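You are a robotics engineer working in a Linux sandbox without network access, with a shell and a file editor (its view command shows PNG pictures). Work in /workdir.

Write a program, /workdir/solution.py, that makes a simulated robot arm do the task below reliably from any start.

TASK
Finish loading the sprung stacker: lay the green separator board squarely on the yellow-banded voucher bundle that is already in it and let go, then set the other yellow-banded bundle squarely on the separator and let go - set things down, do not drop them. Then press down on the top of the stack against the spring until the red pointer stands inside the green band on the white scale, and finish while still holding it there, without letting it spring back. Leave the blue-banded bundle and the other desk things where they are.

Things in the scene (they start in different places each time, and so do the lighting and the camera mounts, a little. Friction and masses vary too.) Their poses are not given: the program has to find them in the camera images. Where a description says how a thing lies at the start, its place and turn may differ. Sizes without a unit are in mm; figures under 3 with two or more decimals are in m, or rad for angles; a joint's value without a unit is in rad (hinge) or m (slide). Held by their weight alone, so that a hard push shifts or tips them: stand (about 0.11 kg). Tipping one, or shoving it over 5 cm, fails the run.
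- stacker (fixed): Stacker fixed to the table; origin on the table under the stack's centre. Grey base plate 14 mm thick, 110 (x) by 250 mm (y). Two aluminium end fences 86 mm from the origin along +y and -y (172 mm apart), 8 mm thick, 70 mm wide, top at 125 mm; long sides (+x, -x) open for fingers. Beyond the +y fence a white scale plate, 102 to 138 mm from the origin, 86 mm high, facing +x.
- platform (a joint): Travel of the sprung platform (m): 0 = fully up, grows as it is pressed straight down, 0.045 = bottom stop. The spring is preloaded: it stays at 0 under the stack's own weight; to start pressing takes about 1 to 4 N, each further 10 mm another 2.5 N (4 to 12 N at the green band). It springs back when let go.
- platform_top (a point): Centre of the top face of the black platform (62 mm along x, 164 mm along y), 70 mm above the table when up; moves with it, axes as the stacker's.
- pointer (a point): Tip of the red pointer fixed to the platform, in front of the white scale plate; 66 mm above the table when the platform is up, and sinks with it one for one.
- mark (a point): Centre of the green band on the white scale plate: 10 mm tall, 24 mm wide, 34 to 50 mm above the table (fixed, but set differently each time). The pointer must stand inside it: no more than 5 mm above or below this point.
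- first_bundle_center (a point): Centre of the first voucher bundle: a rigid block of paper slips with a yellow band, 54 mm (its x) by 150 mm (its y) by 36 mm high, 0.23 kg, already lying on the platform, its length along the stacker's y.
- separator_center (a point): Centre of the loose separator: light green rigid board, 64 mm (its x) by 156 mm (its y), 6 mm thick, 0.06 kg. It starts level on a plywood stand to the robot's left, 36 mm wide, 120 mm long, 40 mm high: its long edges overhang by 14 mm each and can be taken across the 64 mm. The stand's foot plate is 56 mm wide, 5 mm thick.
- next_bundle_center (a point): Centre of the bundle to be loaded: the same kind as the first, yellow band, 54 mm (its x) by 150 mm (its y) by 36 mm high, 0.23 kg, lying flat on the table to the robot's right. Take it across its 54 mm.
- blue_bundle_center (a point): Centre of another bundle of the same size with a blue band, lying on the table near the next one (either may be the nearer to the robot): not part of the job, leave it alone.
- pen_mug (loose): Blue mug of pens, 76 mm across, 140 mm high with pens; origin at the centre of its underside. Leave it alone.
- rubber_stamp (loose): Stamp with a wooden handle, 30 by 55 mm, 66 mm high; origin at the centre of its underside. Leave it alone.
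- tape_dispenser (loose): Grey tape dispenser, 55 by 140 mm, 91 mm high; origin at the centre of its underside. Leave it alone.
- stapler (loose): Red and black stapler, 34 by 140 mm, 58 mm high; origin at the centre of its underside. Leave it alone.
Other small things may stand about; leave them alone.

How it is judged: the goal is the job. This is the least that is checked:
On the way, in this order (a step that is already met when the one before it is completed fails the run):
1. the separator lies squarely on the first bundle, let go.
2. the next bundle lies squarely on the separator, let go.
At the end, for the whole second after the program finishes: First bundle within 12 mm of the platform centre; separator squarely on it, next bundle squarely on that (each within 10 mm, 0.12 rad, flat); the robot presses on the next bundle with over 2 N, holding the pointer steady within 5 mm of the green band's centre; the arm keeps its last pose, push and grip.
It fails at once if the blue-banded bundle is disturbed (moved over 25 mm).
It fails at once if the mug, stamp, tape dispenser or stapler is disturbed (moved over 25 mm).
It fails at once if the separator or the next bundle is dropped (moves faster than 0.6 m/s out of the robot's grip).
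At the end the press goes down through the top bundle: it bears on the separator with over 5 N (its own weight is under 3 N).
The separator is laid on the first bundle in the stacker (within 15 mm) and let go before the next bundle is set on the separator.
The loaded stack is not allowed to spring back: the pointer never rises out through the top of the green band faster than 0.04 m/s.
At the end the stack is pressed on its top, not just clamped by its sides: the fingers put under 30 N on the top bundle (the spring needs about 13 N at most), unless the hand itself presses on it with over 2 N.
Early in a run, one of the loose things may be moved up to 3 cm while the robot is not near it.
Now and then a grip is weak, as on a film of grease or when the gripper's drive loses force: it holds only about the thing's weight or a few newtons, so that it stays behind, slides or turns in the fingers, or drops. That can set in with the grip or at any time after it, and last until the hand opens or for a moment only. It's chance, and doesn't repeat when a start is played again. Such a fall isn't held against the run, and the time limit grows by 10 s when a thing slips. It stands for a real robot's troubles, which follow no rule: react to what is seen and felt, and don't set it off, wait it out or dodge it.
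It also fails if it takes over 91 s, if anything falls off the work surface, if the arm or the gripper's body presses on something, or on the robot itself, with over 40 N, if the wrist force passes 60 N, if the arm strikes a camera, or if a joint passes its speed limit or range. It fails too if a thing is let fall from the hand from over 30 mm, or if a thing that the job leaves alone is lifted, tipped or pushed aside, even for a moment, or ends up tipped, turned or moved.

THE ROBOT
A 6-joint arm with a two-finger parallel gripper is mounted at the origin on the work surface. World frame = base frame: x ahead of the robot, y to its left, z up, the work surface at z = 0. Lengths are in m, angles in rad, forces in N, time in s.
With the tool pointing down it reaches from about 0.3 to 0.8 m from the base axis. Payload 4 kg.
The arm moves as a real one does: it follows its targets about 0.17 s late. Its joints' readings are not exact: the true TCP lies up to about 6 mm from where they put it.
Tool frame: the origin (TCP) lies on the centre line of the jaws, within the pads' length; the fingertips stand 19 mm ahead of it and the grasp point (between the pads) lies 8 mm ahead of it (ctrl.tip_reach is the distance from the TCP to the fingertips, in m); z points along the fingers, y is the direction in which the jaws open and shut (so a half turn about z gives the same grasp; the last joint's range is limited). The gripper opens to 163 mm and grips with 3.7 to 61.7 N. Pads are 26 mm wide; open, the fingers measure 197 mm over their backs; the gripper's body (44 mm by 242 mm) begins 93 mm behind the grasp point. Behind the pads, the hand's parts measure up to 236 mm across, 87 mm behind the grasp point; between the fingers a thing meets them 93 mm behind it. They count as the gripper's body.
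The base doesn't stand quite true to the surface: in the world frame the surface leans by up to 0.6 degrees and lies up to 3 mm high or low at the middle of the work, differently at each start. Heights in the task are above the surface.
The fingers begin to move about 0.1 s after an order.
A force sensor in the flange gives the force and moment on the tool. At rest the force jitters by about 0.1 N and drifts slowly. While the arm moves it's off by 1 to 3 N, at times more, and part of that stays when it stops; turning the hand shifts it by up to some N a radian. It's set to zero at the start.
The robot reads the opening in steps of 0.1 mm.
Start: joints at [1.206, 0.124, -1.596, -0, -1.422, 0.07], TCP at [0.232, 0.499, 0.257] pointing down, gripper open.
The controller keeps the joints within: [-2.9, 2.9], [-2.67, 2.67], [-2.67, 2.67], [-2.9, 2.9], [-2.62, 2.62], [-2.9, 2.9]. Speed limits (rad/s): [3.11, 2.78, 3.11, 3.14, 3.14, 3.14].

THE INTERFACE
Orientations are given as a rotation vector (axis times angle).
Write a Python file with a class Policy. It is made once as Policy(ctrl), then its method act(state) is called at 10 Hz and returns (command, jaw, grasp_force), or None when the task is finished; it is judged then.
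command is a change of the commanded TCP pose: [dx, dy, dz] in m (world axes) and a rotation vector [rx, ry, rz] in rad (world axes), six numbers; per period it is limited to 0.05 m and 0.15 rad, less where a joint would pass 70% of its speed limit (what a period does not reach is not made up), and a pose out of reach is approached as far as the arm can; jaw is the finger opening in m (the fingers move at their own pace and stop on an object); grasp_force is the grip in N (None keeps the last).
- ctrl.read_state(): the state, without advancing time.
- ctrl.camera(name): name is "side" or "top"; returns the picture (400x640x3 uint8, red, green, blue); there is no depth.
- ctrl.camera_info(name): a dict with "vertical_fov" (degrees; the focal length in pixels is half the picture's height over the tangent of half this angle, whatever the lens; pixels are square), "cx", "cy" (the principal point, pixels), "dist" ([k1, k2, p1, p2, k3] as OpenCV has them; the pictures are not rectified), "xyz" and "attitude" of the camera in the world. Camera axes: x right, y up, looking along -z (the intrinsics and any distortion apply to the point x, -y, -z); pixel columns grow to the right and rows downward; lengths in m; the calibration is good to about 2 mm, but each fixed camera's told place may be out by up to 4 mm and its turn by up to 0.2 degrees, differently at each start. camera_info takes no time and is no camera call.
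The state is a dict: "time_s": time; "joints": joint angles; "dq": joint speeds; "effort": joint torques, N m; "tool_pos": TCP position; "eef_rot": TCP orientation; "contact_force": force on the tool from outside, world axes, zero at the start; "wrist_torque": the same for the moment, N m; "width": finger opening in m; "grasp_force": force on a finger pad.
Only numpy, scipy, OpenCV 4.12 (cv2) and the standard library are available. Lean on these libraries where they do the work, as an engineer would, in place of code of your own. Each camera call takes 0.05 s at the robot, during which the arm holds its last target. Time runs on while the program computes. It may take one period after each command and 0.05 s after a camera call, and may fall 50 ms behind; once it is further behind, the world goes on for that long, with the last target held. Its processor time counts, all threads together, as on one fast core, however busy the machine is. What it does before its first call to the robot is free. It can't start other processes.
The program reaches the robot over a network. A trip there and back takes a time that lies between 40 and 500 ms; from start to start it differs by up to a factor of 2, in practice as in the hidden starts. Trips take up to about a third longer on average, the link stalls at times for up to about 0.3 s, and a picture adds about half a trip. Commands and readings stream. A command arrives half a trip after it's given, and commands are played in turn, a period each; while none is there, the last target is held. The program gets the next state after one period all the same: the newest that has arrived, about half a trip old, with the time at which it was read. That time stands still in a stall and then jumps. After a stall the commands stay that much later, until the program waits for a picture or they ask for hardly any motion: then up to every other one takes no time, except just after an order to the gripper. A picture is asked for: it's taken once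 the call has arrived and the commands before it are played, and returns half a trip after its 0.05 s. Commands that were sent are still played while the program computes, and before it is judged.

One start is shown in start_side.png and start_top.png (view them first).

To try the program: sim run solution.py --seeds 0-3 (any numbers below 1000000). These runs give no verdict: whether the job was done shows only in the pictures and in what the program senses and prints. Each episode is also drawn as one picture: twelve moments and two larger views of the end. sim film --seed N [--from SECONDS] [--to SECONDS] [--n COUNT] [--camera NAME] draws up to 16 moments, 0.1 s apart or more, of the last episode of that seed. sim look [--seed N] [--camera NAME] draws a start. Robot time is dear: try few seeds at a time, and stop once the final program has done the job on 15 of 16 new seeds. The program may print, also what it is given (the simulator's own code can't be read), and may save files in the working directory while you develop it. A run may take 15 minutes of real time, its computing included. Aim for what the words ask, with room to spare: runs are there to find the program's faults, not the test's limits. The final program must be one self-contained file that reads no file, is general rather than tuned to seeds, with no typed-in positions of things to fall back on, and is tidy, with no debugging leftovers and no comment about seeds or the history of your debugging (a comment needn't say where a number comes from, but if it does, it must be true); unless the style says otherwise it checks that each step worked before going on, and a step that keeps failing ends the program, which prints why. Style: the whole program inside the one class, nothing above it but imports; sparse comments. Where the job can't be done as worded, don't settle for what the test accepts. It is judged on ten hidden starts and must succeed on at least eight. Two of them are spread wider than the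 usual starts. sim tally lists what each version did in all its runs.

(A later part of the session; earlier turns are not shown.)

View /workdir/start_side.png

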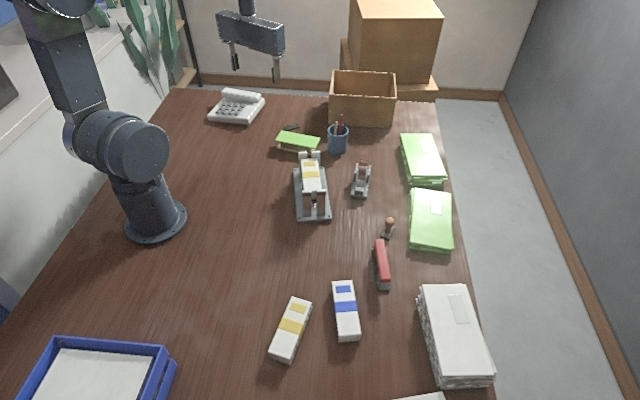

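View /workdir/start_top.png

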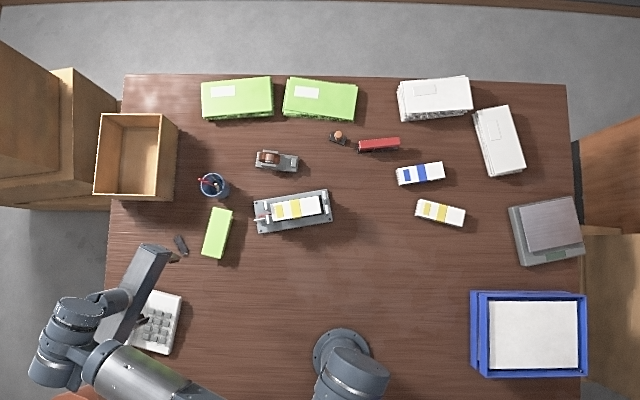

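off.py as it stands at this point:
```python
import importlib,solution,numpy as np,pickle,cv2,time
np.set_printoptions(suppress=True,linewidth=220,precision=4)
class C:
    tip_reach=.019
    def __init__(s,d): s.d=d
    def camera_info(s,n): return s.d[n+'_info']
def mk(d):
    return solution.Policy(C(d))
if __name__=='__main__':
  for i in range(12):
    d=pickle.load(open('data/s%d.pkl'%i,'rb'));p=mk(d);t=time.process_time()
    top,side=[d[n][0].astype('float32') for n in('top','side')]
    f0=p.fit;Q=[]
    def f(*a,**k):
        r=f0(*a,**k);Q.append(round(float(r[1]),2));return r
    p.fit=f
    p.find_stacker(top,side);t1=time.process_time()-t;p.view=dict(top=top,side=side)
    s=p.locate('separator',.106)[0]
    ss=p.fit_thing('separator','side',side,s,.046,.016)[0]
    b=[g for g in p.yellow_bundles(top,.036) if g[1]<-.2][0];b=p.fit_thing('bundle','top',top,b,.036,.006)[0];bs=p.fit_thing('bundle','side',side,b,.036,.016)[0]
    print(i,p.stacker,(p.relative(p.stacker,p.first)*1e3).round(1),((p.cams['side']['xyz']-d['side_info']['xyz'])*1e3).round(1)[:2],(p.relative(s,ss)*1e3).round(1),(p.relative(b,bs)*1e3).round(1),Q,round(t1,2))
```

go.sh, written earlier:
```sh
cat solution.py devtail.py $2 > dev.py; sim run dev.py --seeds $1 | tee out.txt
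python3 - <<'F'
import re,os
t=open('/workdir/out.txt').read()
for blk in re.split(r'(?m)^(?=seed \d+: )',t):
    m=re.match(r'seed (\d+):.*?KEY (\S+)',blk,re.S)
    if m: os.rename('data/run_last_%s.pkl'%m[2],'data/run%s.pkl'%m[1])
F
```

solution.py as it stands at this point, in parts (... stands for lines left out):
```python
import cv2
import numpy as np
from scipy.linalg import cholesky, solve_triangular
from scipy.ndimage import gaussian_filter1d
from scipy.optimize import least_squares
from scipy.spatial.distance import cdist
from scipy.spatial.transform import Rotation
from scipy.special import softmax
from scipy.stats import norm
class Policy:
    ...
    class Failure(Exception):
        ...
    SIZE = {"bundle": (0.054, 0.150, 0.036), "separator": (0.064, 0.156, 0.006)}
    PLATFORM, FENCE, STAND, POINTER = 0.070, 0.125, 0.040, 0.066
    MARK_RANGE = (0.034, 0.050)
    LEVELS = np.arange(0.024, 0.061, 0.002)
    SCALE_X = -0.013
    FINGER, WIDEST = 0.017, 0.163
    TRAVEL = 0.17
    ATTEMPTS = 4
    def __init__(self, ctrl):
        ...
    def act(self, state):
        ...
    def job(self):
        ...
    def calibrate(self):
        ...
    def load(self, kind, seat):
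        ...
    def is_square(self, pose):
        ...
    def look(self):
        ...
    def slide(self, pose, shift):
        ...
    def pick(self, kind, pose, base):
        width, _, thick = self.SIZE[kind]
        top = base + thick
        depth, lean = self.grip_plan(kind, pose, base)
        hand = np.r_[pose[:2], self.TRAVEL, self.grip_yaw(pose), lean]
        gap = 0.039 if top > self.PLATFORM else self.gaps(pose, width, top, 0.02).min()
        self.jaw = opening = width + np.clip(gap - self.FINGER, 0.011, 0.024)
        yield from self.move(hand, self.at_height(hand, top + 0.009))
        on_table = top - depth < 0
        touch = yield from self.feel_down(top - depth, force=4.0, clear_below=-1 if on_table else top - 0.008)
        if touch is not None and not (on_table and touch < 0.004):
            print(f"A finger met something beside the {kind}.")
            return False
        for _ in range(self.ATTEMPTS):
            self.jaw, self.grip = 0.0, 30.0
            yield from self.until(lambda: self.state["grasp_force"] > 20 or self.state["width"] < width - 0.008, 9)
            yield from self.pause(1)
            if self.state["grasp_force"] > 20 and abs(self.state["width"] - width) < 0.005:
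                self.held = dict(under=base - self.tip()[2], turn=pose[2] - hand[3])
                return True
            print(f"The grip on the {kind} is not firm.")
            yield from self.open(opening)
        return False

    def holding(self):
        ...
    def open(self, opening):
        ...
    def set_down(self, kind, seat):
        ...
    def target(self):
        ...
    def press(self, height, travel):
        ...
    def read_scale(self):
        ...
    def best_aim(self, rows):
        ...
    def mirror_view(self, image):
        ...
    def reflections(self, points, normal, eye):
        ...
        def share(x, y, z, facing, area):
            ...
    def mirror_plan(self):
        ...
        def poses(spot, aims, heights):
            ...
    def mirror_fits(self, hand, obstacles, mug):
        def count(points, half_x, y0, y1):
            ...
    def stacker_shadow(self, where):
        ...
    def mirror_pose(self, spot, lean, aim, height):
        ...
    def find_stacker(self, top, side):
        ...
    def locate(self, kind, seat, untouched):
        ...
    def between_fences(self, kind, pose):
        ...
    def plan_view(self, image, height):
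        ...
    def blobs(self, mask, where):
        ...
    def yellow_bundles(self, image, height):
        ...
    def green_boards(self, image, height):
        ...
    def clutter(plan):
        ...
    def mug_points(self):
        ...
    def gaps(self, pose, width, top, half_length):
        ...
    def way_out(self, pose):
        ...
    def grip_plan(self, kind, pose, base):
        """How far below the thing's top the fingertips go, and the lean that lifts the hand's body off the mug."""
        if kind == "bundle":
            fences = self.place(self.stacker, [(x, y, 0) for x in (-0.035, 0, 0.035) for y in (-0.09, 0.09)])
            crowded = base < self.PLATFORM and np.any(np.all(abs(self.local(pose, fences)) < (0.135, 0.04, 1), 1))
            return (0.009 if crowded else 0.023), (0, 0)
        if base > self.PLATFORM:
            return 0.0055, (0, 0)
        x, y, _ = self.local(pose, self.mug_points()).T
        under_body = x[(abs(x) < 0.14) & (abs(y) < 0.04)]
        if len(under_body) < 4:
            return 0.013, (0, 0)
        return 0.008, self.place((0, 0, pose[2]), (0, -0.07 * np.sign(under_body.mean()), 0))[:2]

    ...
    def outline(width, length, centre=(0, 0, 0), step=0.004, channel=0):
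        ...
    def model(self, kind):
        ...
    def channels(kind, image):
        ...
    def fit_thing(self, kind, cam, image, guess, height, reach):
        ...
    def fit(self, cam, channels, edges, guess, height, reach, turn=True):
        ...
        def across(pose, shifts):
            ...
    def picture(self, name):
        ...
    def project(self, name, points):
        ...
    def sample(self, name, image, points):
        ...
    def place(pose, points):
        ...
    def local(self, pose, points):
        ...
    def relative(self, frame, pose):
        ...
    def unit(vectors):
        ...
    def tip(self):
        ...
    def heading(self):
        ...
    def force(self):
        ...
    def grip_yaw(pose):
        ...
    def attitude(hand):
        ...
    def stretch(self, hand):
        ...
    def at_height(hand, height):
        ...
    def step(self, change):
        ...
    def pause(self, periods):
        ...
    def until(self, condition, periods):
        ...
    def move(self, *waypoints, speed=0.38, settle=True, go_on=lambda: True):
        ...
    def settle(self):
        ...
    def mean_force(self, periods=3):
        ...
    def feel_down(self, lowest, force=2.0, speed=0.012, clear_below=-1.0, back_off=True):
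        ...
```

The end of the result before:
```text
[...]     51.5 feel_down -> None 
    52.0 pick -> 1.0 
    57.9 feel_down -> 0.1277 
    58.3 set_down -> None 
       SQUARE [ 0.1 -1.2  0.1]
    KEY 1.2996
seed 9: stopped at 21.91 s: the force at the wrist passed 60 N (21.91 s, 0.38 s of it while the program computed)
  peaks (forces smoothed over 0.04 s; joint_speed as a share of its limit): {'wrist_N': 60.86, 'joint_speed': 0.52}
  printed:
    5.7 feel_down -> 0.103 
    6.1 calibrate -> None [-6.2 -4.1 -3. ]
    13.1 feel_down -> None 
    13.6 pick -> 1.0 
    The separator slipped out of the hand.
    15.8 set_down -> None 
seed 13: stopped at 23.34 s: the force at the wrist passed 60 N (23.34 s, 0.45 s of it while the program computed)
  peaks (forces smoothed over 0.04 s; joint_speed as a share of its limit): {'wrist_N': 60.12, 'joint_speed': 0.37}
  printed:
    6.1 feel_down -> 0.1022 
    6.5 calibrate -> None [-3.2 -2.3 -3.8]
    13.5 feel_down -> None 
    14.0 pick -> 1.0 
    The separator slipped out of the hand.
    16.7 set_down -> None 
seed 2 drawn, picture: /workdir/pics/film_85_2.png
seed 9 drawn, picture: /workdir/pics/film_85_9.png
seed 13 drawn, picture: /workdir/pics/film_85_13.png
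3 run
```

```bash
cd /workdir; export OMP_NUM_THREADS=1 OPENBLAS_NUM_THREADS=1; grep -A30 "seed 9: " out.txt | head -50; python3 - <<'E'
from off import *
from scipy.spatial.transform import Rotation
d=pickle.load(open('data/run2.pkl','rb'))
for st,g in d['log']:
    if 22.3<st['time_s']<25.6:
        tip=st['tool_pos']+Rotation.from_rotvec(st['eef_rot']).apply((0,0,.019))-d['offset'];print(round(st['time_s'],2),round(g[2]*1e3,1),round(tip[2]*1e3,1),np.round(st['contact_force'],1),st['width'],round(st['grasp_force'],1))
E
sim film --seed 9 --from 14 --to 22 --n 8;sim film --seed 13 --from 14.5 --to 23.3 --n 8
```

View /workdir/pics/film_85_9.png

View /workdir/pics/film_85_13.png

```text
seed 9: stopped at 21.91 s: the force at the wrist passed 60 N (21.91 s, 0.38 s of it while the program computed)
  peaks (forces smoothed over 0.04 s; joint_speed as a share of its limit): {'wrist_N': 60.86, 'joint_speed': 0.52}
  printed:
    5.7 feel_down -> 0.103 
       fit side 0.104 [6.7 3.3 0. ] 1.0
    6.1 calibrate -> None [-6.2 -4.1 -3. ]
    8.3 look -> None 
       fit top 0.046 [ 1.3 -1.4 -9.8] 0.96
       fit side 0.046 [2.6 2.2 0.2] 0.94
    13.1 feel_down -> None 
    13.6 pick -> 1.0 
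    The separator slipped out of the hand.
    15.8 set_down -> None 
    17.6 look -> None 
       fit top 0.046 [-0.6 -0.3 -3.4] 0.99
       fit side 0.046 [ 4.7 -0.1 -5. ] 0.13
       fit top 0.006 [-0.4 -0.2  0.5] 1.0
       fit side 0.006 [ 1.3  1.9 -8.3] 0.92
seed 13: stopped at 23.34 s: the force at the wrist passed 60 N (23.34 s, 0.45 s of it while the program computed)
  peaks (forces smoothed over 0.04 s; joint_speed as a share of its limit): {'wrist_N': 60.12, 'joint_speed': 0.37}
  printed:
    6.1 feel_down -> 0.1022 
       fit side 0.104 [2.9 2.7 0. ] 1.0
    6.5 calibrate -> None [-3.2 -2.3 -3.8]
    9.1 look -> None 
       fit top 0.046 [ 1.6 -1.3 -3.9] 1.0
       fit side 0.046 [ 2.1  1.5 -6.8] 0.96
    13.5 feel_down -> None 
    14.0 pick -> 1.0 
    The separator slipped out of the hand.
    16.7 set_down -> None 
22.34 16.5 16.3 [-2.5 -1.6  0.3] 0.087962 0.0
22.45 16.5 16.1 [-2.9 -1.3  0.3] 0.087962 0.0
22.54 15.3 16.0 [-3.  -2.2  0.3] 0.087962 0.0
22.65 14.1 15.9 [-3.1 -1.8  0.2] 0.087962 0.0
22.75 12.9 15.3 [-3.  -1.7  0.4] 0.087962 0.0
22.85 11.7 13.9 [-3.  -1.5 -0.1] 0.087962 0.0
22.94 10.5 12.6 [-2.8 -1.5  0.2] 0.087962 0.0
23.05 9.3 11.2 [-3.4 -1.4  0.3] 0.087962 0.0
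23.14 8.1 10.1 [-3.1 -1.7  0.8] 0.087962 0.0
23.25 6.9 8.9 [-2.6 -1.4  0.3] 0.087962 0.0
23.34 5.7 7.8 [-2.7 -1.4  0.5] 0.087962 0.0
23.44 4.5 6.6 [-3.2 -1.7  0.7] 0.087962 0.0
23.54 3.3 5.4 [-2.9 -1.5  0.4] 0.087962 0.0
23.64 2.1 4.2 [-2.8 -1.5 -0. ] 0.087962 0.0
23.74 0.9 3.0 [-2.8 -1.2  0.5] 0.087962 0.0
23.85 -0.3 1.7 [-2.7 -2.1  0.5] 0.087962 0.0
23.93 -1.5 1.1 [-10.6  -6.3  27.6] 0.087962 13.6
24.04 3.4 1.1 [-12.5  -6.7  33.2] 0.087962 16.4
24.14 3.4 1.0 [-16.6  -9.1  51.5] 0.08784 25.4
24.24 3.4 1.0 [-15.1  -8.   45.5] 0.08784 22.5
24.34 3.4 1.1 [-9.9 -5.6 24.2] 0.087962 11.8
24.43 3.4 1.1 [-10.   -5.6  24.2] 0.087962 11.9
24.54 3.4 1.1 [-1.4  3.5 11.9] 0.08003199999999999 5.5
24.65 3.4 1.5 [ -3.9 -28.2  32.5] 0.083814 16.3
24.75 3.4 1.6 [ -7.3 -25.3  28.2] 0.08723 14.3
24.84 3.4 1.6 [ -6.1 -30.3  30.4] 0.087596 15.3
24.94 3.4 1.6 [ -5.7 -25.9  28.1] 0.087718 14.1
25.05 3.4 1.3 [-2.8  2.6  3.3] 0.07869 2.1
25.06 3.4 1.3 [-2.3  1.8  3.2] 0.077226 1.7
25.24 3.4 1.3 [-2.3  1.   3.1] 0.063562 30.1
25.34 3.4 1.3 [-0.9 -1.8  3.4] 0.063562 30.9
25.44 9.9 1.3 [-0.2 -2.4  4.3] 0.063562 31.4
25.54 22.9 1.3 [-1.8 -1.8  2.8] 0.063562 30.5
picture: /workdir/pics/part_3_9.png
picture: /workdir/pics/part_4_13.png
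```

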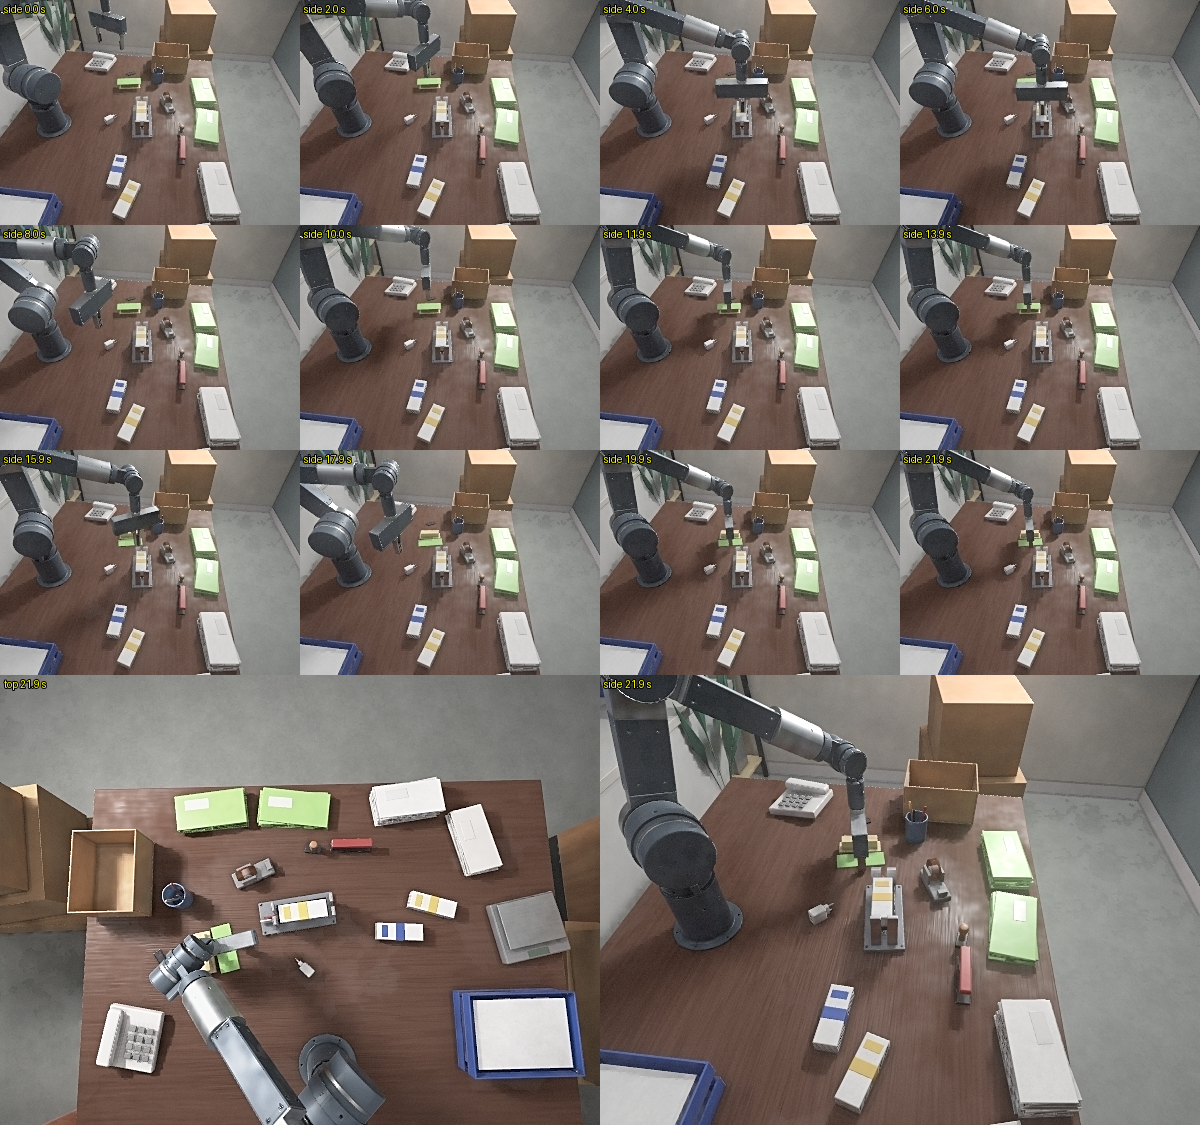

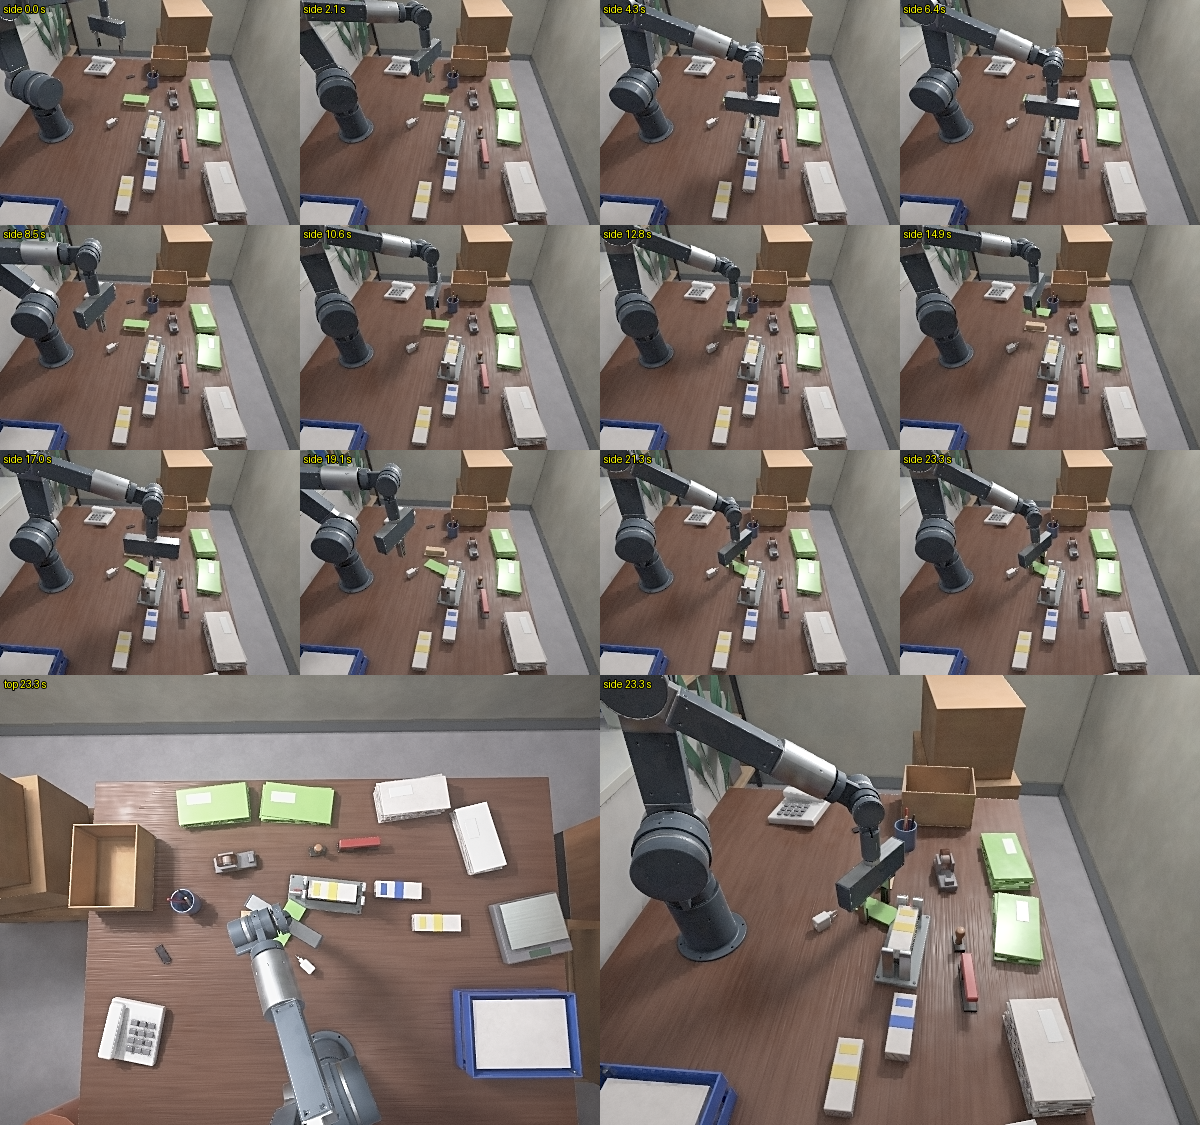

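```bash
cd /workdir; export OMP_NUM_THREADS=1 OPENBLAS_NUM_THREADS=1; python3 - <<'E'
t=open('solution.py').read()
def r(a,b):
    global t
    assert a in t,a
    t=t.replace(a,b)
r('''        yield from self.move(hand, self.at_height(hand, top + 0.009))
        on_table = top - depth < 0
        touch = yield from self.feel_down(top - depth, force=4.0, clear_below=-1 if on_table else top - 0.008)
        if touch is not None and not (on_table and touch < 0.004):
''','''        yield from self.move(hand, self.at_height(hand, top + 0.008))
        if depth > top:
            touch = yield from self.feel_down(top - depth, force=3.0, speed=0.004)
            blocked = touch is not None and touch > 0.004
            yield from self.pause(4)
        else:
            touch = yield from self.feel_down(top - depth, force=4.0, speed=0.01, clear_below=top - 0.008)
            blocked = touch is not None
        if blocked:
''')
a=t.index('        if kind == "bundle":\n            fences');b=t.index("        if len(under_body) < 4")
t=t[:a]+'''        fences = self.place(self.stacker, [(x, y, 0) for x in (-0.035, 0, 0.035) for y in (-0.09, 0.09)])
        crowded = base < self.PLATFORM and np.any(np.all(abs(self.local(pose, fences)) < (0.13, 0.033, 1), 1))
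        if kind == "bundle":
            return (0.009 if crowded else 0.023), (0, 0)
        if base > self.PLATFORM:
            return 0.0055, (0, 0)
        x, y, _ = self.local(pose, self.mug_points()).T
        under_body = x[(abs(x) < 0.14) & (abs(y) < 0.04)]
        if base == 0 and (crowded or len(under_body) >= 4):
            raise self.Failure("the separator has fallen too near a fence or the mug for the hand to reach it")
'''+t[b:]
open('solution.py','w').write(t)
E
bash go.sh 9,13 x_drop.py | grep -vE "fit |look ->"; python3 - <<'E'
from off import *
from scipy.spatial.transform import Rotation
for s in (9,13):
  d=pickle.load(open('data/run%d.pkl'%s,'rb'))
  for st,g in d['log']:
    tip=st['tool_pos']+Rotation.from_rotvec(st['eef_rot']).apply((0,0,.019))-d['offset']
    if tip[2]<.005: print(s,round(st['time_s'],2),round(g[2]*1e3,1),round(tip[2]*1e3,1),np.round(st['contact_force'],1),round(st['width'],4),round(st['grasp_force'],1))
E
```

```text
seed 9: ran (46.42 s, 0.82 s of it while the program computed)
  peaks (forces smoothed over 0.04 s; joint_speed as a share of its limit): {'wrist_N': 20.21, 'joint_speed': 0.51}
  printed:
    5.7 feel_down -> 0.103 
    6.1 calibrate -> None [-6.2 -4.1 -3. ]
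    13.3 feel_down -> None 
    13.8 pick -> 1.0 
    The separator slipped out of the hand.
    16.0 set_down -> None 
    23.7 feel_down -> 0.0041 
    A finger met something beside the separator.
    24.1 pick -> 0.0 
    32.7 feel_down -> 0.0041 
    A finger met something beside the separator.
    33.1 pick -> 0.0 
    41.7 feel_down -> 0.004 
    A finger met something beside the separator.
    42.1 pick -> 0.0 
    Stopped: the separator could not be laid squarely on the stack
    KEY 1.2477
seed 13: ran (61.41 s, 0.87 s of it while the program computed)
  peaks (forces smoothed over 0.04 s; joint_speed as a share of its limit): {'wrist_N': 21.76, 'joint_speed': 0.37}
  printed:
    6.1 feel_down -> 0.1022 
    6.5 calibrate -> None [-3.3 -2.2 -3.8]
    13.8 feel_down -> None 
    14.3 pick -> 1.0 
    The separator slipped out of the hand.
    17.0 set_down -> None 
    25.5 feel_down -> 0.0021 
    26.5 pick -> 1.0 
    32.9 feel_down -> 0.1058 
    33.3 set_down -> None 
       SQUARE [  1.  -6. -14.]
    41.1 feel_down -> None 
    41.6 pick -> 1.0 
    The bundle slipped out of the hand.
    42.9 set_down -> None 
    50.7 feel_down -> None 
    51.2 pick -> 1.0 
    57.0 feel_down -> 0.1238 
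    57.4 set_down -> None 
       SQUARE [-0.4 -2.6  5.4]
    KEY 1.1763
seed 9 drawn, picture: /workdir/pics/film_87_9.png
seed 13 drawn, picture: /workdir/pics/film_87_13.png
2 run
9 23.19 5.0 4.6 [-3.  -2.9 -0.2] 0.075 0.0
9 23.29 4.6 4.2 [-2.3 -2.9 -0. ] 0.075 0.0
9 23.39 4.2 3.9 [-3.1 -3.6  4.7] 0.075 2.5
9 23.49 6.1 3.9 [-4.5 -4.3 11.1] 0.075 5.4
9 23.59 6.1 3.8 [-5.7 -5.2 16.3] 0.075 8.1
9 23.69 6.1 3.8 [-6.  -6.2 16.5] 0.075 8.3
9 23.79 6.1 3.8 [-5.8 -5.7 16.6] 0.075 8.3
9 23.89 6.1 3.8 [-5.9 -5.7 16.4] 0.075 8.3
9 23.99 6.1 3.8 [-5.6 -5.5 16.6] 0.075 8.3
9 24.09 6.1 3.8 [-5.6 -5.5 16.5] 0.075 8.3
9 24.19 14.8 3.8 [-6.1 -5.9 16.4] 0.075 8.3
9 24.29 32.2 3.8 [-5.7 -5.4 16.3] 0.075 8.3
9 24.39 58.3 4.6 [-2.  -2.6 -0.6] 0.075 0.0
9 32.17 5.0 4.7 [-2.4 -2.1 -0.4] 0.075 0.0
9 32.27 4.6 4.3 [-2.3 -3.  -0.4] 0.075 0.0
9 32.38 4.2 3.9 [-3.  -3.5  4.3] 0.075 2.2
9 32.48 6.1 3.9 [-4.2 -4.5 10.4] 0.075 5.3
9 32.57 6.1 3.8 [-4.6 -5.1 12.8] 0.075 6.4
9 32.67 6.1 3.8 [-4.9 -5.3 12.3] 0.075 6.4
9 32.77 6.1 3.8 [-5.  -5.5 12.4] 0.075 6.4
9 32.88 6.1 3.8 [-4.5 -5.1 12.2] 0.075 6.4
9 32.98 6.1 3.8 [-4.6 -4.9 12.6] 0.075 6.4
9 33.08 6.1 3.8 [-4.9 -5.3 12.4] 0.075 6.4
9 33.17 14.8 3.8 [-4.7 -5.5 12.6] 0.075 6.4
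9 33.27 32.2 3.9 [-3.9 -4.1  9.6] 0.075 5.1
9 41.1 4.8 5.0 [-2.5 -2.7 -0. ] 0.075 0.0
9 41.2 4.4 4.6 [-2.3 -2.9 -0.1] 0.075 0.0
9 41.3 4.0 4.2 [-2.5 -3.1 -0.2] 0.075 0.0
9 41.4 3.6 3.9 [-3.5 -4.1  6.7] 0.075 3.4
9 41.5 6.0 3.8 [-4.7 -5.2 11.2] 0.075 5.7
9 41.6 6.0 3.8 [-5.5 -6.3 17.5] 0.075 8.8
9 41.7 6.0 3.8 [-6.1 -6.6 19.4] 0.0749 9.8
9 41.8 6.0 3.8 [-5.9 -6.7 19.5] 0.0749 9.8
9 41.9 6.0 3.8 [-5.3 -6.5 19.3] 0.0749 9.8
9 42.0 6.0 3.8 [-5.8 -6.5 19.5] 0.0749 9.8
9 42.1 6.0 3.8 [-6.  -6.7 19.6] 0.0749 9.8
9 42.2 14.7 3.8 [-6.1 -6.7 19.2] 0.0749 9.8
9 42.3 32.1 3.8 [-5.6 -6.7 19.3] 0.0749 9.8
9 42.4 58.2 4.1 [-2.6 -2.4 -0.8] 0.075 0.0
13 24.55 3.9 4.6 [5.7 3.3 0.3] 0.088 0.0
13 24.64 3.5 4.3 [ 5.4  3.1 -0. ] 0.088 0.0
13 24.73 3.1 3.9 [5.3 3.4 0.2] 0.088 0.0
13 24.84 2.7 3.5 [4.9 3.7 0.3] 0.088 0.0
13 24.95 2.3 3.0 [ 5.3  3.7 -0.2] 0.088 0.0
13 25.05 1.9 2.6 [5.6 3.5 0.2] 0.088 0.0
13 25.14 1.5 2.3 [5.5 3.5 0.7] 0.088 0.0
13 25.25 1.1 2.0 [5.4 3.6 8.4] 0.088 4.2
13 25.34 4.1 1.9 [ 4.5  3.8 14. ] 0.088 6.8
13 25.43 4.1 1.9 [ 3.7  4.4 20.1] 0.088 9.8
13 25.54 4.1 1.9 [ 3.6  5.2 22. ] 0.088 10.8
13 25.65 4.1 1.9 [ 4.2  3.7 14.9] 0.088 7.2
13 25.74 4.1 2.0 [4.3 3.8 9. ] 0.088 4.3
13 25.85 4.1 2.0 [5.1 4.  8.1] 0.088 4.0
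13 25.95 4.1 2.0 [5.2 3.9 8.1] 0.088 4.0
13 26.04 4.1 2.0 [4.9 3.7 8.3] 0.088 4.0
13 26.14 4.1 2.0 [4.6 3.6 8.7] 0.088 4.0
13 26.24 4.1 1.9 [4.1 0.7 1.9] 0.0848 1.2
13 26.35 4.1 2.0 [5.3 2.8 0.1] 0.0666 0.1
13 26.44 4.1 2.2 [ 5.5  3.2 -0.3] 0.0637 30.0
13 26.54 4.1 2.8 [ 6.1  3.3 -0.6] 0.0637 30.0
13 26.65 10.6 3.2 [ 5.5  3.  -0.2] 0.0637 30.0
13 26.74 23.7 3.4 [ 5.4  3.1 -0.1] 0.0637 30.0
13 26.85 43.3 4.4 [ 5.4  3.9 -1.4] 0.0637 30.0
```

```bash
cd /workdir; awk 'length>121' solution.py; python3 -m pyflakes solution.py; sed -n 1,215p solution.py; grep -n '#' solution.py
```

```bash
cd /workdir; sim run solution.py --seeds 124,130-135 | grep -v drawn
```

```text
import cv2
import numpy as np
from scipy.linalg import cholesky, solve_triangular
from scipy.ndimage import gaussian_filter1d
from scipy.optimize import least_squares
from scipy.spatial.distance import cdist
from scipy.spatial.transform import Rotation
from scipy.special import softmax
from scipy.stats import norm


class Policy:
    """Loads the stacker, then presses the stack down to the green band.

    Things have poses (x, y, yaw) as the top camera sees them, and heights above the table.
    Hand poses are (x, y, z, yaw, lean_x, lean_y) of the point between the fingertips.
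    """

    class Failure(Exception):
        pass

    SIZE = {"bundle": (0.054, 0.150, 0.036), "separator": (0.064, 0.156, 0.006)}
    PLATFORM, FENCE, STAND, POINTER = 0.070, 0.125, 0.040, 0.066
    MARK_RANGE = (0.034, 0.050)
    LEVELS = np.arange(0.024, 0.061, 0.002)
    SCALE_X = -0.013
    FINGER, WIDEST = 0.017, 0.163
    TRAVEL = 0.17
    ATTEMPTS = 4

    def __init__(self, ctrl):
        self.ctrl = ctrl
        self.cams = {}
        for name in ("top", "side"):
            info = ctrl.camera_info(name)
            self.cams[name] = dict(
                xyz=np.array(info["xyz"], float), rot=Rotation.from_rotvec(info["attitude"]).as_matrix(),
                focal=200 / np.tan(np.radians(info["vertical_fov"]) / 2),
                centre=(info["cx"], info["cy"]), dist=np.array(info["dist"], float))
        self.offset = np.zeros(3)
        self.jaw, self.grip = 0.0, 10.0
        self.script = self.job()

    def act(self, state):
        self.state = state
        try:
            return next(self.script, None)
        except self.Failure as why:
            print("Stopped:", why)
            return None

    # ---- the job

    def job(self):
        self.goal = np.r_[self.tip(), self.heading(), 0, 0]
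        self.view = {name: self.picture(name) for name in self.cams}
        self.find_stacker(**self.view)
        yield from self.calibrate()
        mark = yield from self.read_scale()
        yield from self.look()
        yield from self.load("separator", self.PLATFORM + 0.036)
        yield from self.load("bundle", self.PLATFORM + 0.042)
        yield from self.press(self.PLATFORM + 0.078, self.POINTER - mark)

    def calibrate(self):
        """Touches the first bundle and sees where the pads stand on it, to tie the arm to the cameras."""
        height = self.PLATFORM + 0.036
        x, y, _ = self.place(self.first, (0, -0.02, 0))
        yaw = self.grip_yaw(self.stacker)
        yield from self.move((x, y, self.TRAVEL, yaw), (x, y, height + 0.014, yaw))
        touch = yield from self.feel_down(height - 0.014)
        if touch is None:
            raise self.Failure("the first bundle was not felt where it was seen")
        self.offset[2] += touch - height
        self.goal[2] -= touch - height
        yield from self.pause(2)
        pads = np.array([(i * 0.008, -0.013, z, -i, 0, 0, 0) for i in (-1, 1) for z in np.arange(0.004, 0.04, 0.003)]
                        + [(u, -0.013, 0, 0, 0.7, 0.7, 0) for u in np.linspace(-0.006, 0.006, 12)])
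        for _ in range(self.ATTEMPTS):
            grey = self.picture("side").mean(-1)
            tip = self.tip()
            seen, quality = self.fit("side", [grey], pads, (*tip[:2], self.stacker[2]), tip[2], 0.016, turn=False)
            if quality > 0.6:
                break
        else:
            raise self.Failure("the pads were not seen on the first bundle")
        shift = tip[:2] - seen[:2]
        self.offset[:2] += shift
        self.goal[:2] -= shift

    def load(self, kind, seat):
        """Brings a thing onto the stack, whose top is at the height seat, until it is seen to lie squarely."""
        for attempt in range(self.ATTEMPTS + 1):
            pose, base = self.locate(kind, seat, untouched=attempt == 0)
            if base == seat and self.is_square(pose):
                self.below = pose
                return
            if attempt == self.ATTEMPTS:
                break
            if kind == "bundle" and base == 0 and (shift := self.way_out(pose)):
                yield from self.slide(pose, shift)
            elif (yield from self.pick(kind, pose, base)):
                yield from self.set_down(kind, seat)
            yield from self.look()
        raise self.Failure(f"the {kind} could not be laid squarely on the stack")

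    def is_square(self, pose):
        dx, dy, turn = self.relative(self.below, pose)
        return np.hypot(dx, dy) < 0.0065 and abs(turn) < 0.07

    def look(self):
        """Draws the hand back out of the cameras' view of the work and takes pictures."""
        risen = self.at_height(self.goal, max(self.goal[2], self.TRAVEL + 0.01))[:4]
        yield from self.move(risen, (0.30, 0.0, 0.22, -0.3))
        self.view = {name: self.picture(name) for name in self.cams}

    def slide(self, pose, shift):
        """Takes the bundle by its ends and slides it sideways, to make room for a finger."""
        print("Sliding the bundle away from its neighbour.")
        yaw, top = self.grip_yaw(pose + (0, 0, np.pi / 2)), self.SIZE["bundle"][2]
        self.jaw = self.WIDEST
        yield from self.move((*pose[:2], self.TRAVEL, yaw), (*pose[:2], top + 0.008, yaw))
        if (yield from self.feel_down(top - 0.009, force=3.0, speed=0.009)) is not None:
            print("A finger met something at the bundle's end.")
            return
        self.jaw, self.grip = 0.0, 30.0
        if (yield from self.until(lambda: self.state["grasp_force"] > 20, 9)):
            yield from self.move((*self.place(pose, (shift, 0, 0))[:2], self.goal[2] + 0.001, yaw), speed=0.06)
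        yield from self.open(self.WIDEST)

    def pick(self, kind, pose, base):
        width, _, thick = self.SIZE[kind]
        top = base + thick
        depth, lean = self.grip_plan(kind, pose, base)
        hand = np.r_[pose[:2], self.TRAVEL, self.grip_yaw(pose), lean]
        gap = 0.039 if top > self.PLATFORM else self.gaps(pose, width, top, 0.02).min()
        self.jaw = opening = width + np.clip(gap - self.FINGER, 0.011, 0.024)
        yield from self.move(hand, self.at_height(hand, top + 0.008))
        if depth > top:
            touch = yield from self.feel_down(top - depth, force=3.0, speed=0.004)
            blocked = touch is not None and touch > 0.004
            yield from self.pause(4)
        else:
            touch = yield from self.feel_down(top - depth, force=4.0, speed=0.01, clear_below=top - 0.008)
            blocked = touch is not None
        if blocked:
            print(f"A finger met something beside the {kind}.")
            return False
        for _ in range(self.ATTEMPTS):
            self.jaw, self.grip = 0.0, 30.0
            yield from self.until(lambda: self.state["grasp_force"] > 20 or self.state["width"] < width - 0.008, 9)
            yield from self.pause(1)
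            if self.state["grasp_force"] > 20 and abs(self.state["width"] - width) < 0.005:
                self.held = dict(under=base - self.tip()[2], turn=pose[2] - hand[3])
                return True
            print(f"The grip on the {kind} is not firm.")
            yield from self.open(opening)
        return False

    def holding(self):
        return self.state["width"] > 0.03

    def open(self, opening):
        self.jaw = opening
        yield from self.pause(2)
        if not (yield from self.until(lambda: self.state["width"] > opening - 0.004, 20)):
            raise self.Failure("the fingers do not open")

    def set_down(self, kind, seat):
        width, _, thick = self.SIZE[kind]
        under, target = self.held["under"], self.target()
        lift = self.at_height(self.goal, self.FENCE + 0.033 - under)
        hand = np.r_[target[:2], lift[2], self.grip_yaw(target)]
        yield from self.move(lift, hand, self.at_height(hand, lift[2] - 0.01), speed=0.3, go_on=self.holding)
        image = self.picture("side")
        if not self.holding():
            print(f"The {kind} slipped out of the hand.")
            return

        # The side camera confuses "lower" with "nearer", so its word on where the thing sits in the
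        # fingers counts only in part, and a large shift towards it means that the thing has slid down.
        guess = np.r_[self.tip()[:2], hand[3] + self.held["turn"]]
        seen, quality = self.fit_thing(kind, "side", image, guess, self.tip()[2] + under + thick, 0.024)
        shift = self.relative(target, seen) - self.relative(target, guess)
        sag = max(0.0, -shift[1]) if quality > 0.45 else 0.0
        if quality > 0.6 and sag < 0.008:
            trust = (0.5, 0.7 if kind == "separator" else 0.3, 0)
            hand[:2] = self.place(target, -np.clip(shift * trust, -0.005, 0.005))[:2]
        yield from self.move(self.at_height(hand, self.FENCE + 0.005 - under + sag))
        touch = yield from self.feel_down(seat - under - 0.007, force=1.8, speed=0.016)
        if touch is None:
            print(f"The stack was not felt under the {kind}.")
        yield from self.open(width + 0.018)

    def target(self):
        """Where the next layer goes: on the layer below, drawn a little towards the middle of the fences."""
        dx, dy, turn = self.relative(self.stacker, self.below)
        return np.r_[self.place(self.stacker, (dx, 0.6 * dy, 0))[:2], self.stacker[2] + turn / 2]

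    def press(self, height, travel):
        x, y, _ = self.below
        yaw = self.grip_yaw(self.below)
        self.jaw, self.grip = 0.0, 5.0
        yield from self.move((x, y, height + 0.04, yaw), (x, y, height + 0.008, yaw))
        free = yield from self.mean_force()
        touch = yield from self.feel_down(height - 0.008, force=1.5, back_off=False)
        if touch is None or touch > height + 0.005:
            raise self.Failure("the top of the stack was not felt at its height")
        yield from self.move((x, y, height - travel + 0.002, yaw), speed=0.025, go_on=lambda: self.force() - free < 25)
        yield from self.move((x, y, height - travel, yaw), speed=0.01)
        push = (yield from self.mean_force()) - free
        if not 2.5 < push < 22 or abs(self.tip()[2] - height + travel) > 0.002:
            raise self.Failure(f"the stack does not give like the spring ({push:.1f} N)")
        print(f"Holding the stack {1000 * travel:.1f} mm down with {push:.1f} N.")

52:    # ---- the job
180:        # The side camera confuses "lower" with "nearer", so its word on where the thing sits in the
181:        # fingers counts only in part, and a large shift towards it means that the thing has slid down.
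216:    # ---- reading the scale
238:        # One over the spread allowed to: band, pointer, base, scale, constant, slope, brownness, brightness.
284:        # Colour bleeds between pixels, so the surroundings add noise, the more so the greener they are.
374:    # ---- finding things
390:        # Shift the side camera so that it agrees with the top camera at the stacker.
506:    # ---- fitting outlines to pictures
567:    # ---- cameras and frames
605:    # ---- the arm
```

```text
seed 124: ran (71.65 s, 0.57 s of it while the program computed)
  peaks (forces smoothed over 0.04 s; joint_speed as a share of its limit): {'wrist_N': 9.08, 'joint_speed': 0.41}
  printed:
    Aiming the pointer at 44.5 mm; estimated chance that this is in the band: 0.59.
    Holding the stack 21.5 mm down with 8.4 N.
seed 130: ran (66.88 s, 0.49 s of it while the program computed)
  peaks (forces smoothed over 0.04 s; joint_speed as a share of its limit): {'wrist_N': 10.27, 'joint_speed': 0.41}
  printed:
    Aiming the pointer at 40.5 mm; estimated chance that this is in the band: 0.89.
    Holding the stack 25.5 mm down with 10.0 N.
seed 131: ran (63.67 s, 0.47 s of it while the program computed)
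  peaks (forces smoothed over 0.04 s; joint_speed as a share of its limit): {'wrist_N': 8.27, 'joint_speed': 0.38}
  printed:
    Aiming the pointer at 46.0 mm; estimated chance that this is in the band: 0.95.
    Holding the stack 20.0 mm down with 8.1 N.
seed 132: ran (57.54 s, 0.48 s of it while the program computed)
  peaks (forces smoothed over 0.04 s; joint_speed as a share of its limit): {'wrist_N': 8.03, 'joint_speed': 0.43}
  printed:
    Aiming the pointer at 42.0 mm; estimated chance that this is in the band: 0.89.
    Holding the stack 24.0 mm down with 7.6 N.
seed 133: ran (75.13 s, 0.47 s of it while the program computed)
  peaks (forces smoothed over 0.04 s; joint_speed as a share of its limit): {'wrist_N': 9.86, 'joint_speed': 0.42}
  printed:
    Aiming the pointer at 38.3 mm; estimated chance that this is in the band: 0.68.
    Holding the stack 27.7 mm down with 9.4 N.
seed 134: ran (66.24 s, 0.47 s of it while the program computed)
  peaks (forces smoothed over 0.04 s; joint_speed as a share of its limit): {'wrist_N': 9.65, 'joint_speed': 0.48}
  printed:
    Aiming the pointer at 40.2 mm; estimated chance that this is in the band: 0.89.
    Holding the stack 25.8 mm down with 9.6 N.
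seed 135: ran (63.45 s, 0.46 s of it while the program computed)
  peaks (forces smoothed over 0.04 s; joint_speed as a share of its limit): {'wrist_N': 8.96, 'joint_speed': 0.39}
  printed:
    Aiming the pointer at 40.2 mm; estimated chance that this is in the band: 0.89.
    Holding the stack 25.8 mm down with 9.4 N.
7 run
```

```bash
cd /workdir; sim run solution.py --seeds 136-140 | grep -v drawn; sim run solution.py --seeds 141-145 | grep -v drawn; sim tally | tail -8; ls pics | grep -E "film_.*_(1[34][0-9]|124)\.png"
```

```text
seed 136: ran (66.03 s, 0.5 s of it while the program computed)
  peaks (forces smoothed over 0.04 s; joint_speed as a share of its limit): {'wrist_N': 7.62, 'joint_speed': 0.38}
  printed:
    Aiming the pointer at 46.5 mm; estimated chance that this is in the band: 0.89.
    Holding the stack 19.5 mm down with 7.4 N.
seed 137: ran (72.48 s, 0.47 s of it while the program computed)
  peaks (forces smoothed over 0.04 s; joint_speed as a share of its limit): {'wrist_N': 9.22, 'joint_speed': 0.38}
  printed:
    Aiming the pointer at 42.8 mm; estimated chance that this is in the band: 0.82.
    Holding the stack 23.2 mm down with 8.9 N.
seed 138: ran (60.33 s, 0.47 s of it while the program computed)
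  peaks (forces smoothed over 0.04 s; joint_speed as a share of its limit): {'wrist_N': 9.01, 'joint_speed': 0.4}
  printed:
    Aiming the pointer at 40.2 mm; estimated chance that this is in the band: 0.89.
    Holding the stack 25.8 mm down with 9.0 N.
seed 139: ran (71.93 s, 0.48 s of it while the program computed)
  peaks (forces smoothed over 0.04 s; joint_speed as a share of its limit): {'wrist_N': 8.03, 'joint_speed': 0.39}
  printed:
    Aiming the pointer at 43.8 mm; estimated chance that this is in the band: 0.85.
    Holding the stack 22.2 mm down with 7.8 N.
seed 140: ran (63.82 s, 0.47 s of it while the program computed)
  peaks (forces smoothed over 0.04 s; joint_speed as a share of its limit): {'wrist_N': 8.08, 'joint_speed': 0.44}
  printed:
    Aiming the pointer at 44.8 mm; estimated chance that this is in the band: 0.89.
    Holding the stack 21.3 mm down with 7.3 N.
5 run
seed 141: ran (61.95 s, 0.51 s of it while the program computed)
  peaks (forces smoothed over 0.04 s; joint_speed as a share of its limit): {'wrist_N': 10.02, 'joint_speed': 0.39}
  printed:
    Aiming the pointer at 37.8 mm; estimated chance that this is in the band: 0.95.
    Holding the stack 28.2 mm down with 9.5 N.
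seed 142: ran (66.69 s, 0.59 s of it while the program computed)
  peaks (forces smoothed over 0.04 s; joint_speed as a share of its limit): {'wrist_N': 10.41, 'joint_speed': 0.41}
  printed:
    Aiming the pointer at 37.8 mm; estimated chance that this is in the band: 0.95.
    Holding the stack 28.2 mm down with 10.0 N.
seed 143: ran (69.99 s, 0.42 s of it while the program computed)
  peaks (forces smoothed over 0.04 s; joint_speed as a share of its limit): {'wrist_N': 9.15, 'joint_speed': 0.38}
  printed:
    Aiming the pointer at 39.5 mm; estimated chance that this is in the band: 0.88.
    Holding the stack 26.5 mm down with 8.8 N.
seed 144: ran (72.96 s, 0.51 s of it while the program computed)
  peaks (forces smoothed over 0.04 s; joint_speed as a share of its limit): {'wrist_N': 9.25, 'joint_speed': 0.39}
  printed:
    Aiming the pointer at 39.8 mm; estimated chance that this is in the band: 0.81.
    Holding the stack 26.2 mm down with 9.1 N.
seed 145: ran (67.54 s, 0.47 s of it while the program computed)
  peaks (forces smoothed over 0.04 s; joint_speed as a share of its limit): {'wrist_N': 9.18, 'joint_speed': 0.41}
  printed:
    Aiming the pointer at 40.0 mm; estimated chance that this is in the band: 0.91.
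    Holding the stack 26.0 mm down with 9.2 N.
5 run
version 19, solution.py: 16 runs, on seeds 103-118; peak wrist force 47 N, highest fall 1 mm, largest shift of a thing to be left alone 0 mm
version 20, dev.py: 1 runs, on seeds 113; peak wrist force 7 N, highest fall 0 mm, largest shift of a thing to be left alone 0 mm
version 21, solution.py: 3 runs, on seeds 111,113,204; peak wrist force 22 N, highest fall 1 mm, largest shift of a thing to be left alone 0 mm
version 22, solution.py: 8 runs, on seeds 120-127; peak wrist force 9 N, highest fall 0 mm, largest shift of a thing to be left alone 0 mm
version 23, dev.py: 1 runs, on seeds 124; peak wrist force 0 N, highest fall 0 mm, largest shift of a thing to be left alone 0 mm
version 24, dev.py: 3 runs, on seeds 2,9,13; peak wrist force 61 N, highest fall 98 mm, largest shift of a thing to be left alone 2 mm
version 25, dev.py: 2 runs, on seeds 9,13; peak wrist force 22 N, highest fall 80 mm, largest shift of a thing to be left alone 3 mm
version 26, solution.py as it stands: 17 runs, on seeds 124,130-145; peak wrist force 10 N, highest fall 1 mm, largest shift of a thing to be left alone 0 mm
film_104_141.png
film_104_142.png
film_104_143.png
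film_104_144.png
film_104_145.png
film_81_124.png
film_82_124.png
film_94_124.png
film_94_130.png
film_94_131.png
film_94_132.png
film_94_133.png
film_94_134.png
film_94_135.png
film_99_136.png
film_99_137.png
film_99_138.png
film_99_139.png
film_99_140.png
```

```bash
cd /workdir; python3 - <<'E'
import cv2,glob,numpy as np
T=[];m=0
for s in range(130,146):
    im=cv2.imread(glob.glob('pics/film_*_%d.png'%s)[0])[770:1110,760:1130];im=cv2.resize(im,None,fx=1.15,fy=1.15);cv2.putText(im,str(s),(5,25),0,.8,(0,255,255),2);T.append(im)
cv2.imwrite('z.png',np.vstack([np.hstack(T[i:i+4]) for i in range(0,16,4)]))
print(np.mean([.89,.95,.89,.68,.89,.89,.89,.82,.89,.85,.89,.95,.95,.88,.81,.91]))
E
```

View /workdir/z.png

```text
0.8768750000000001
```

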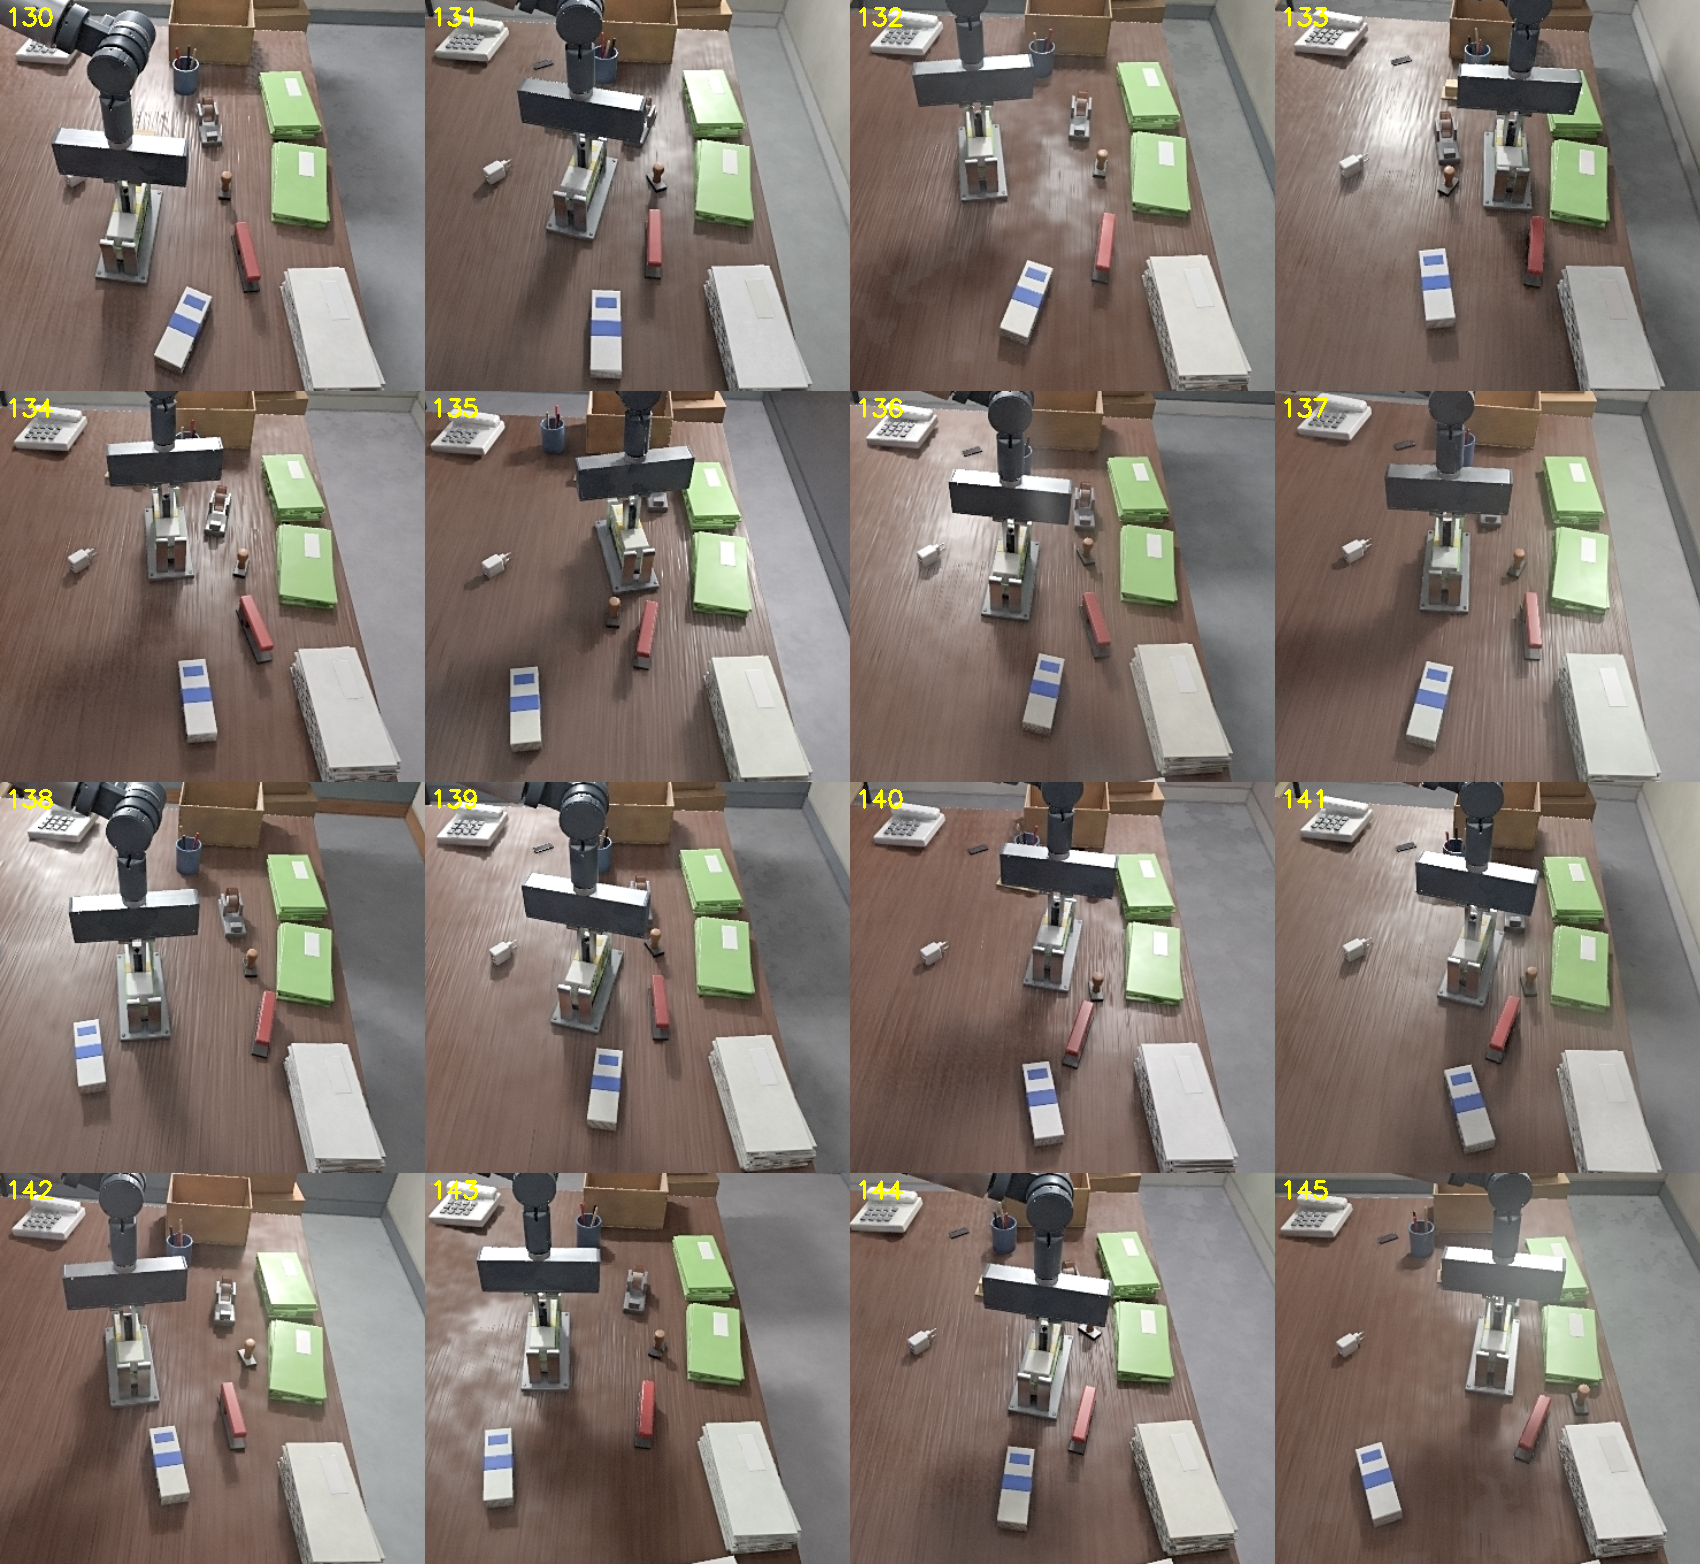

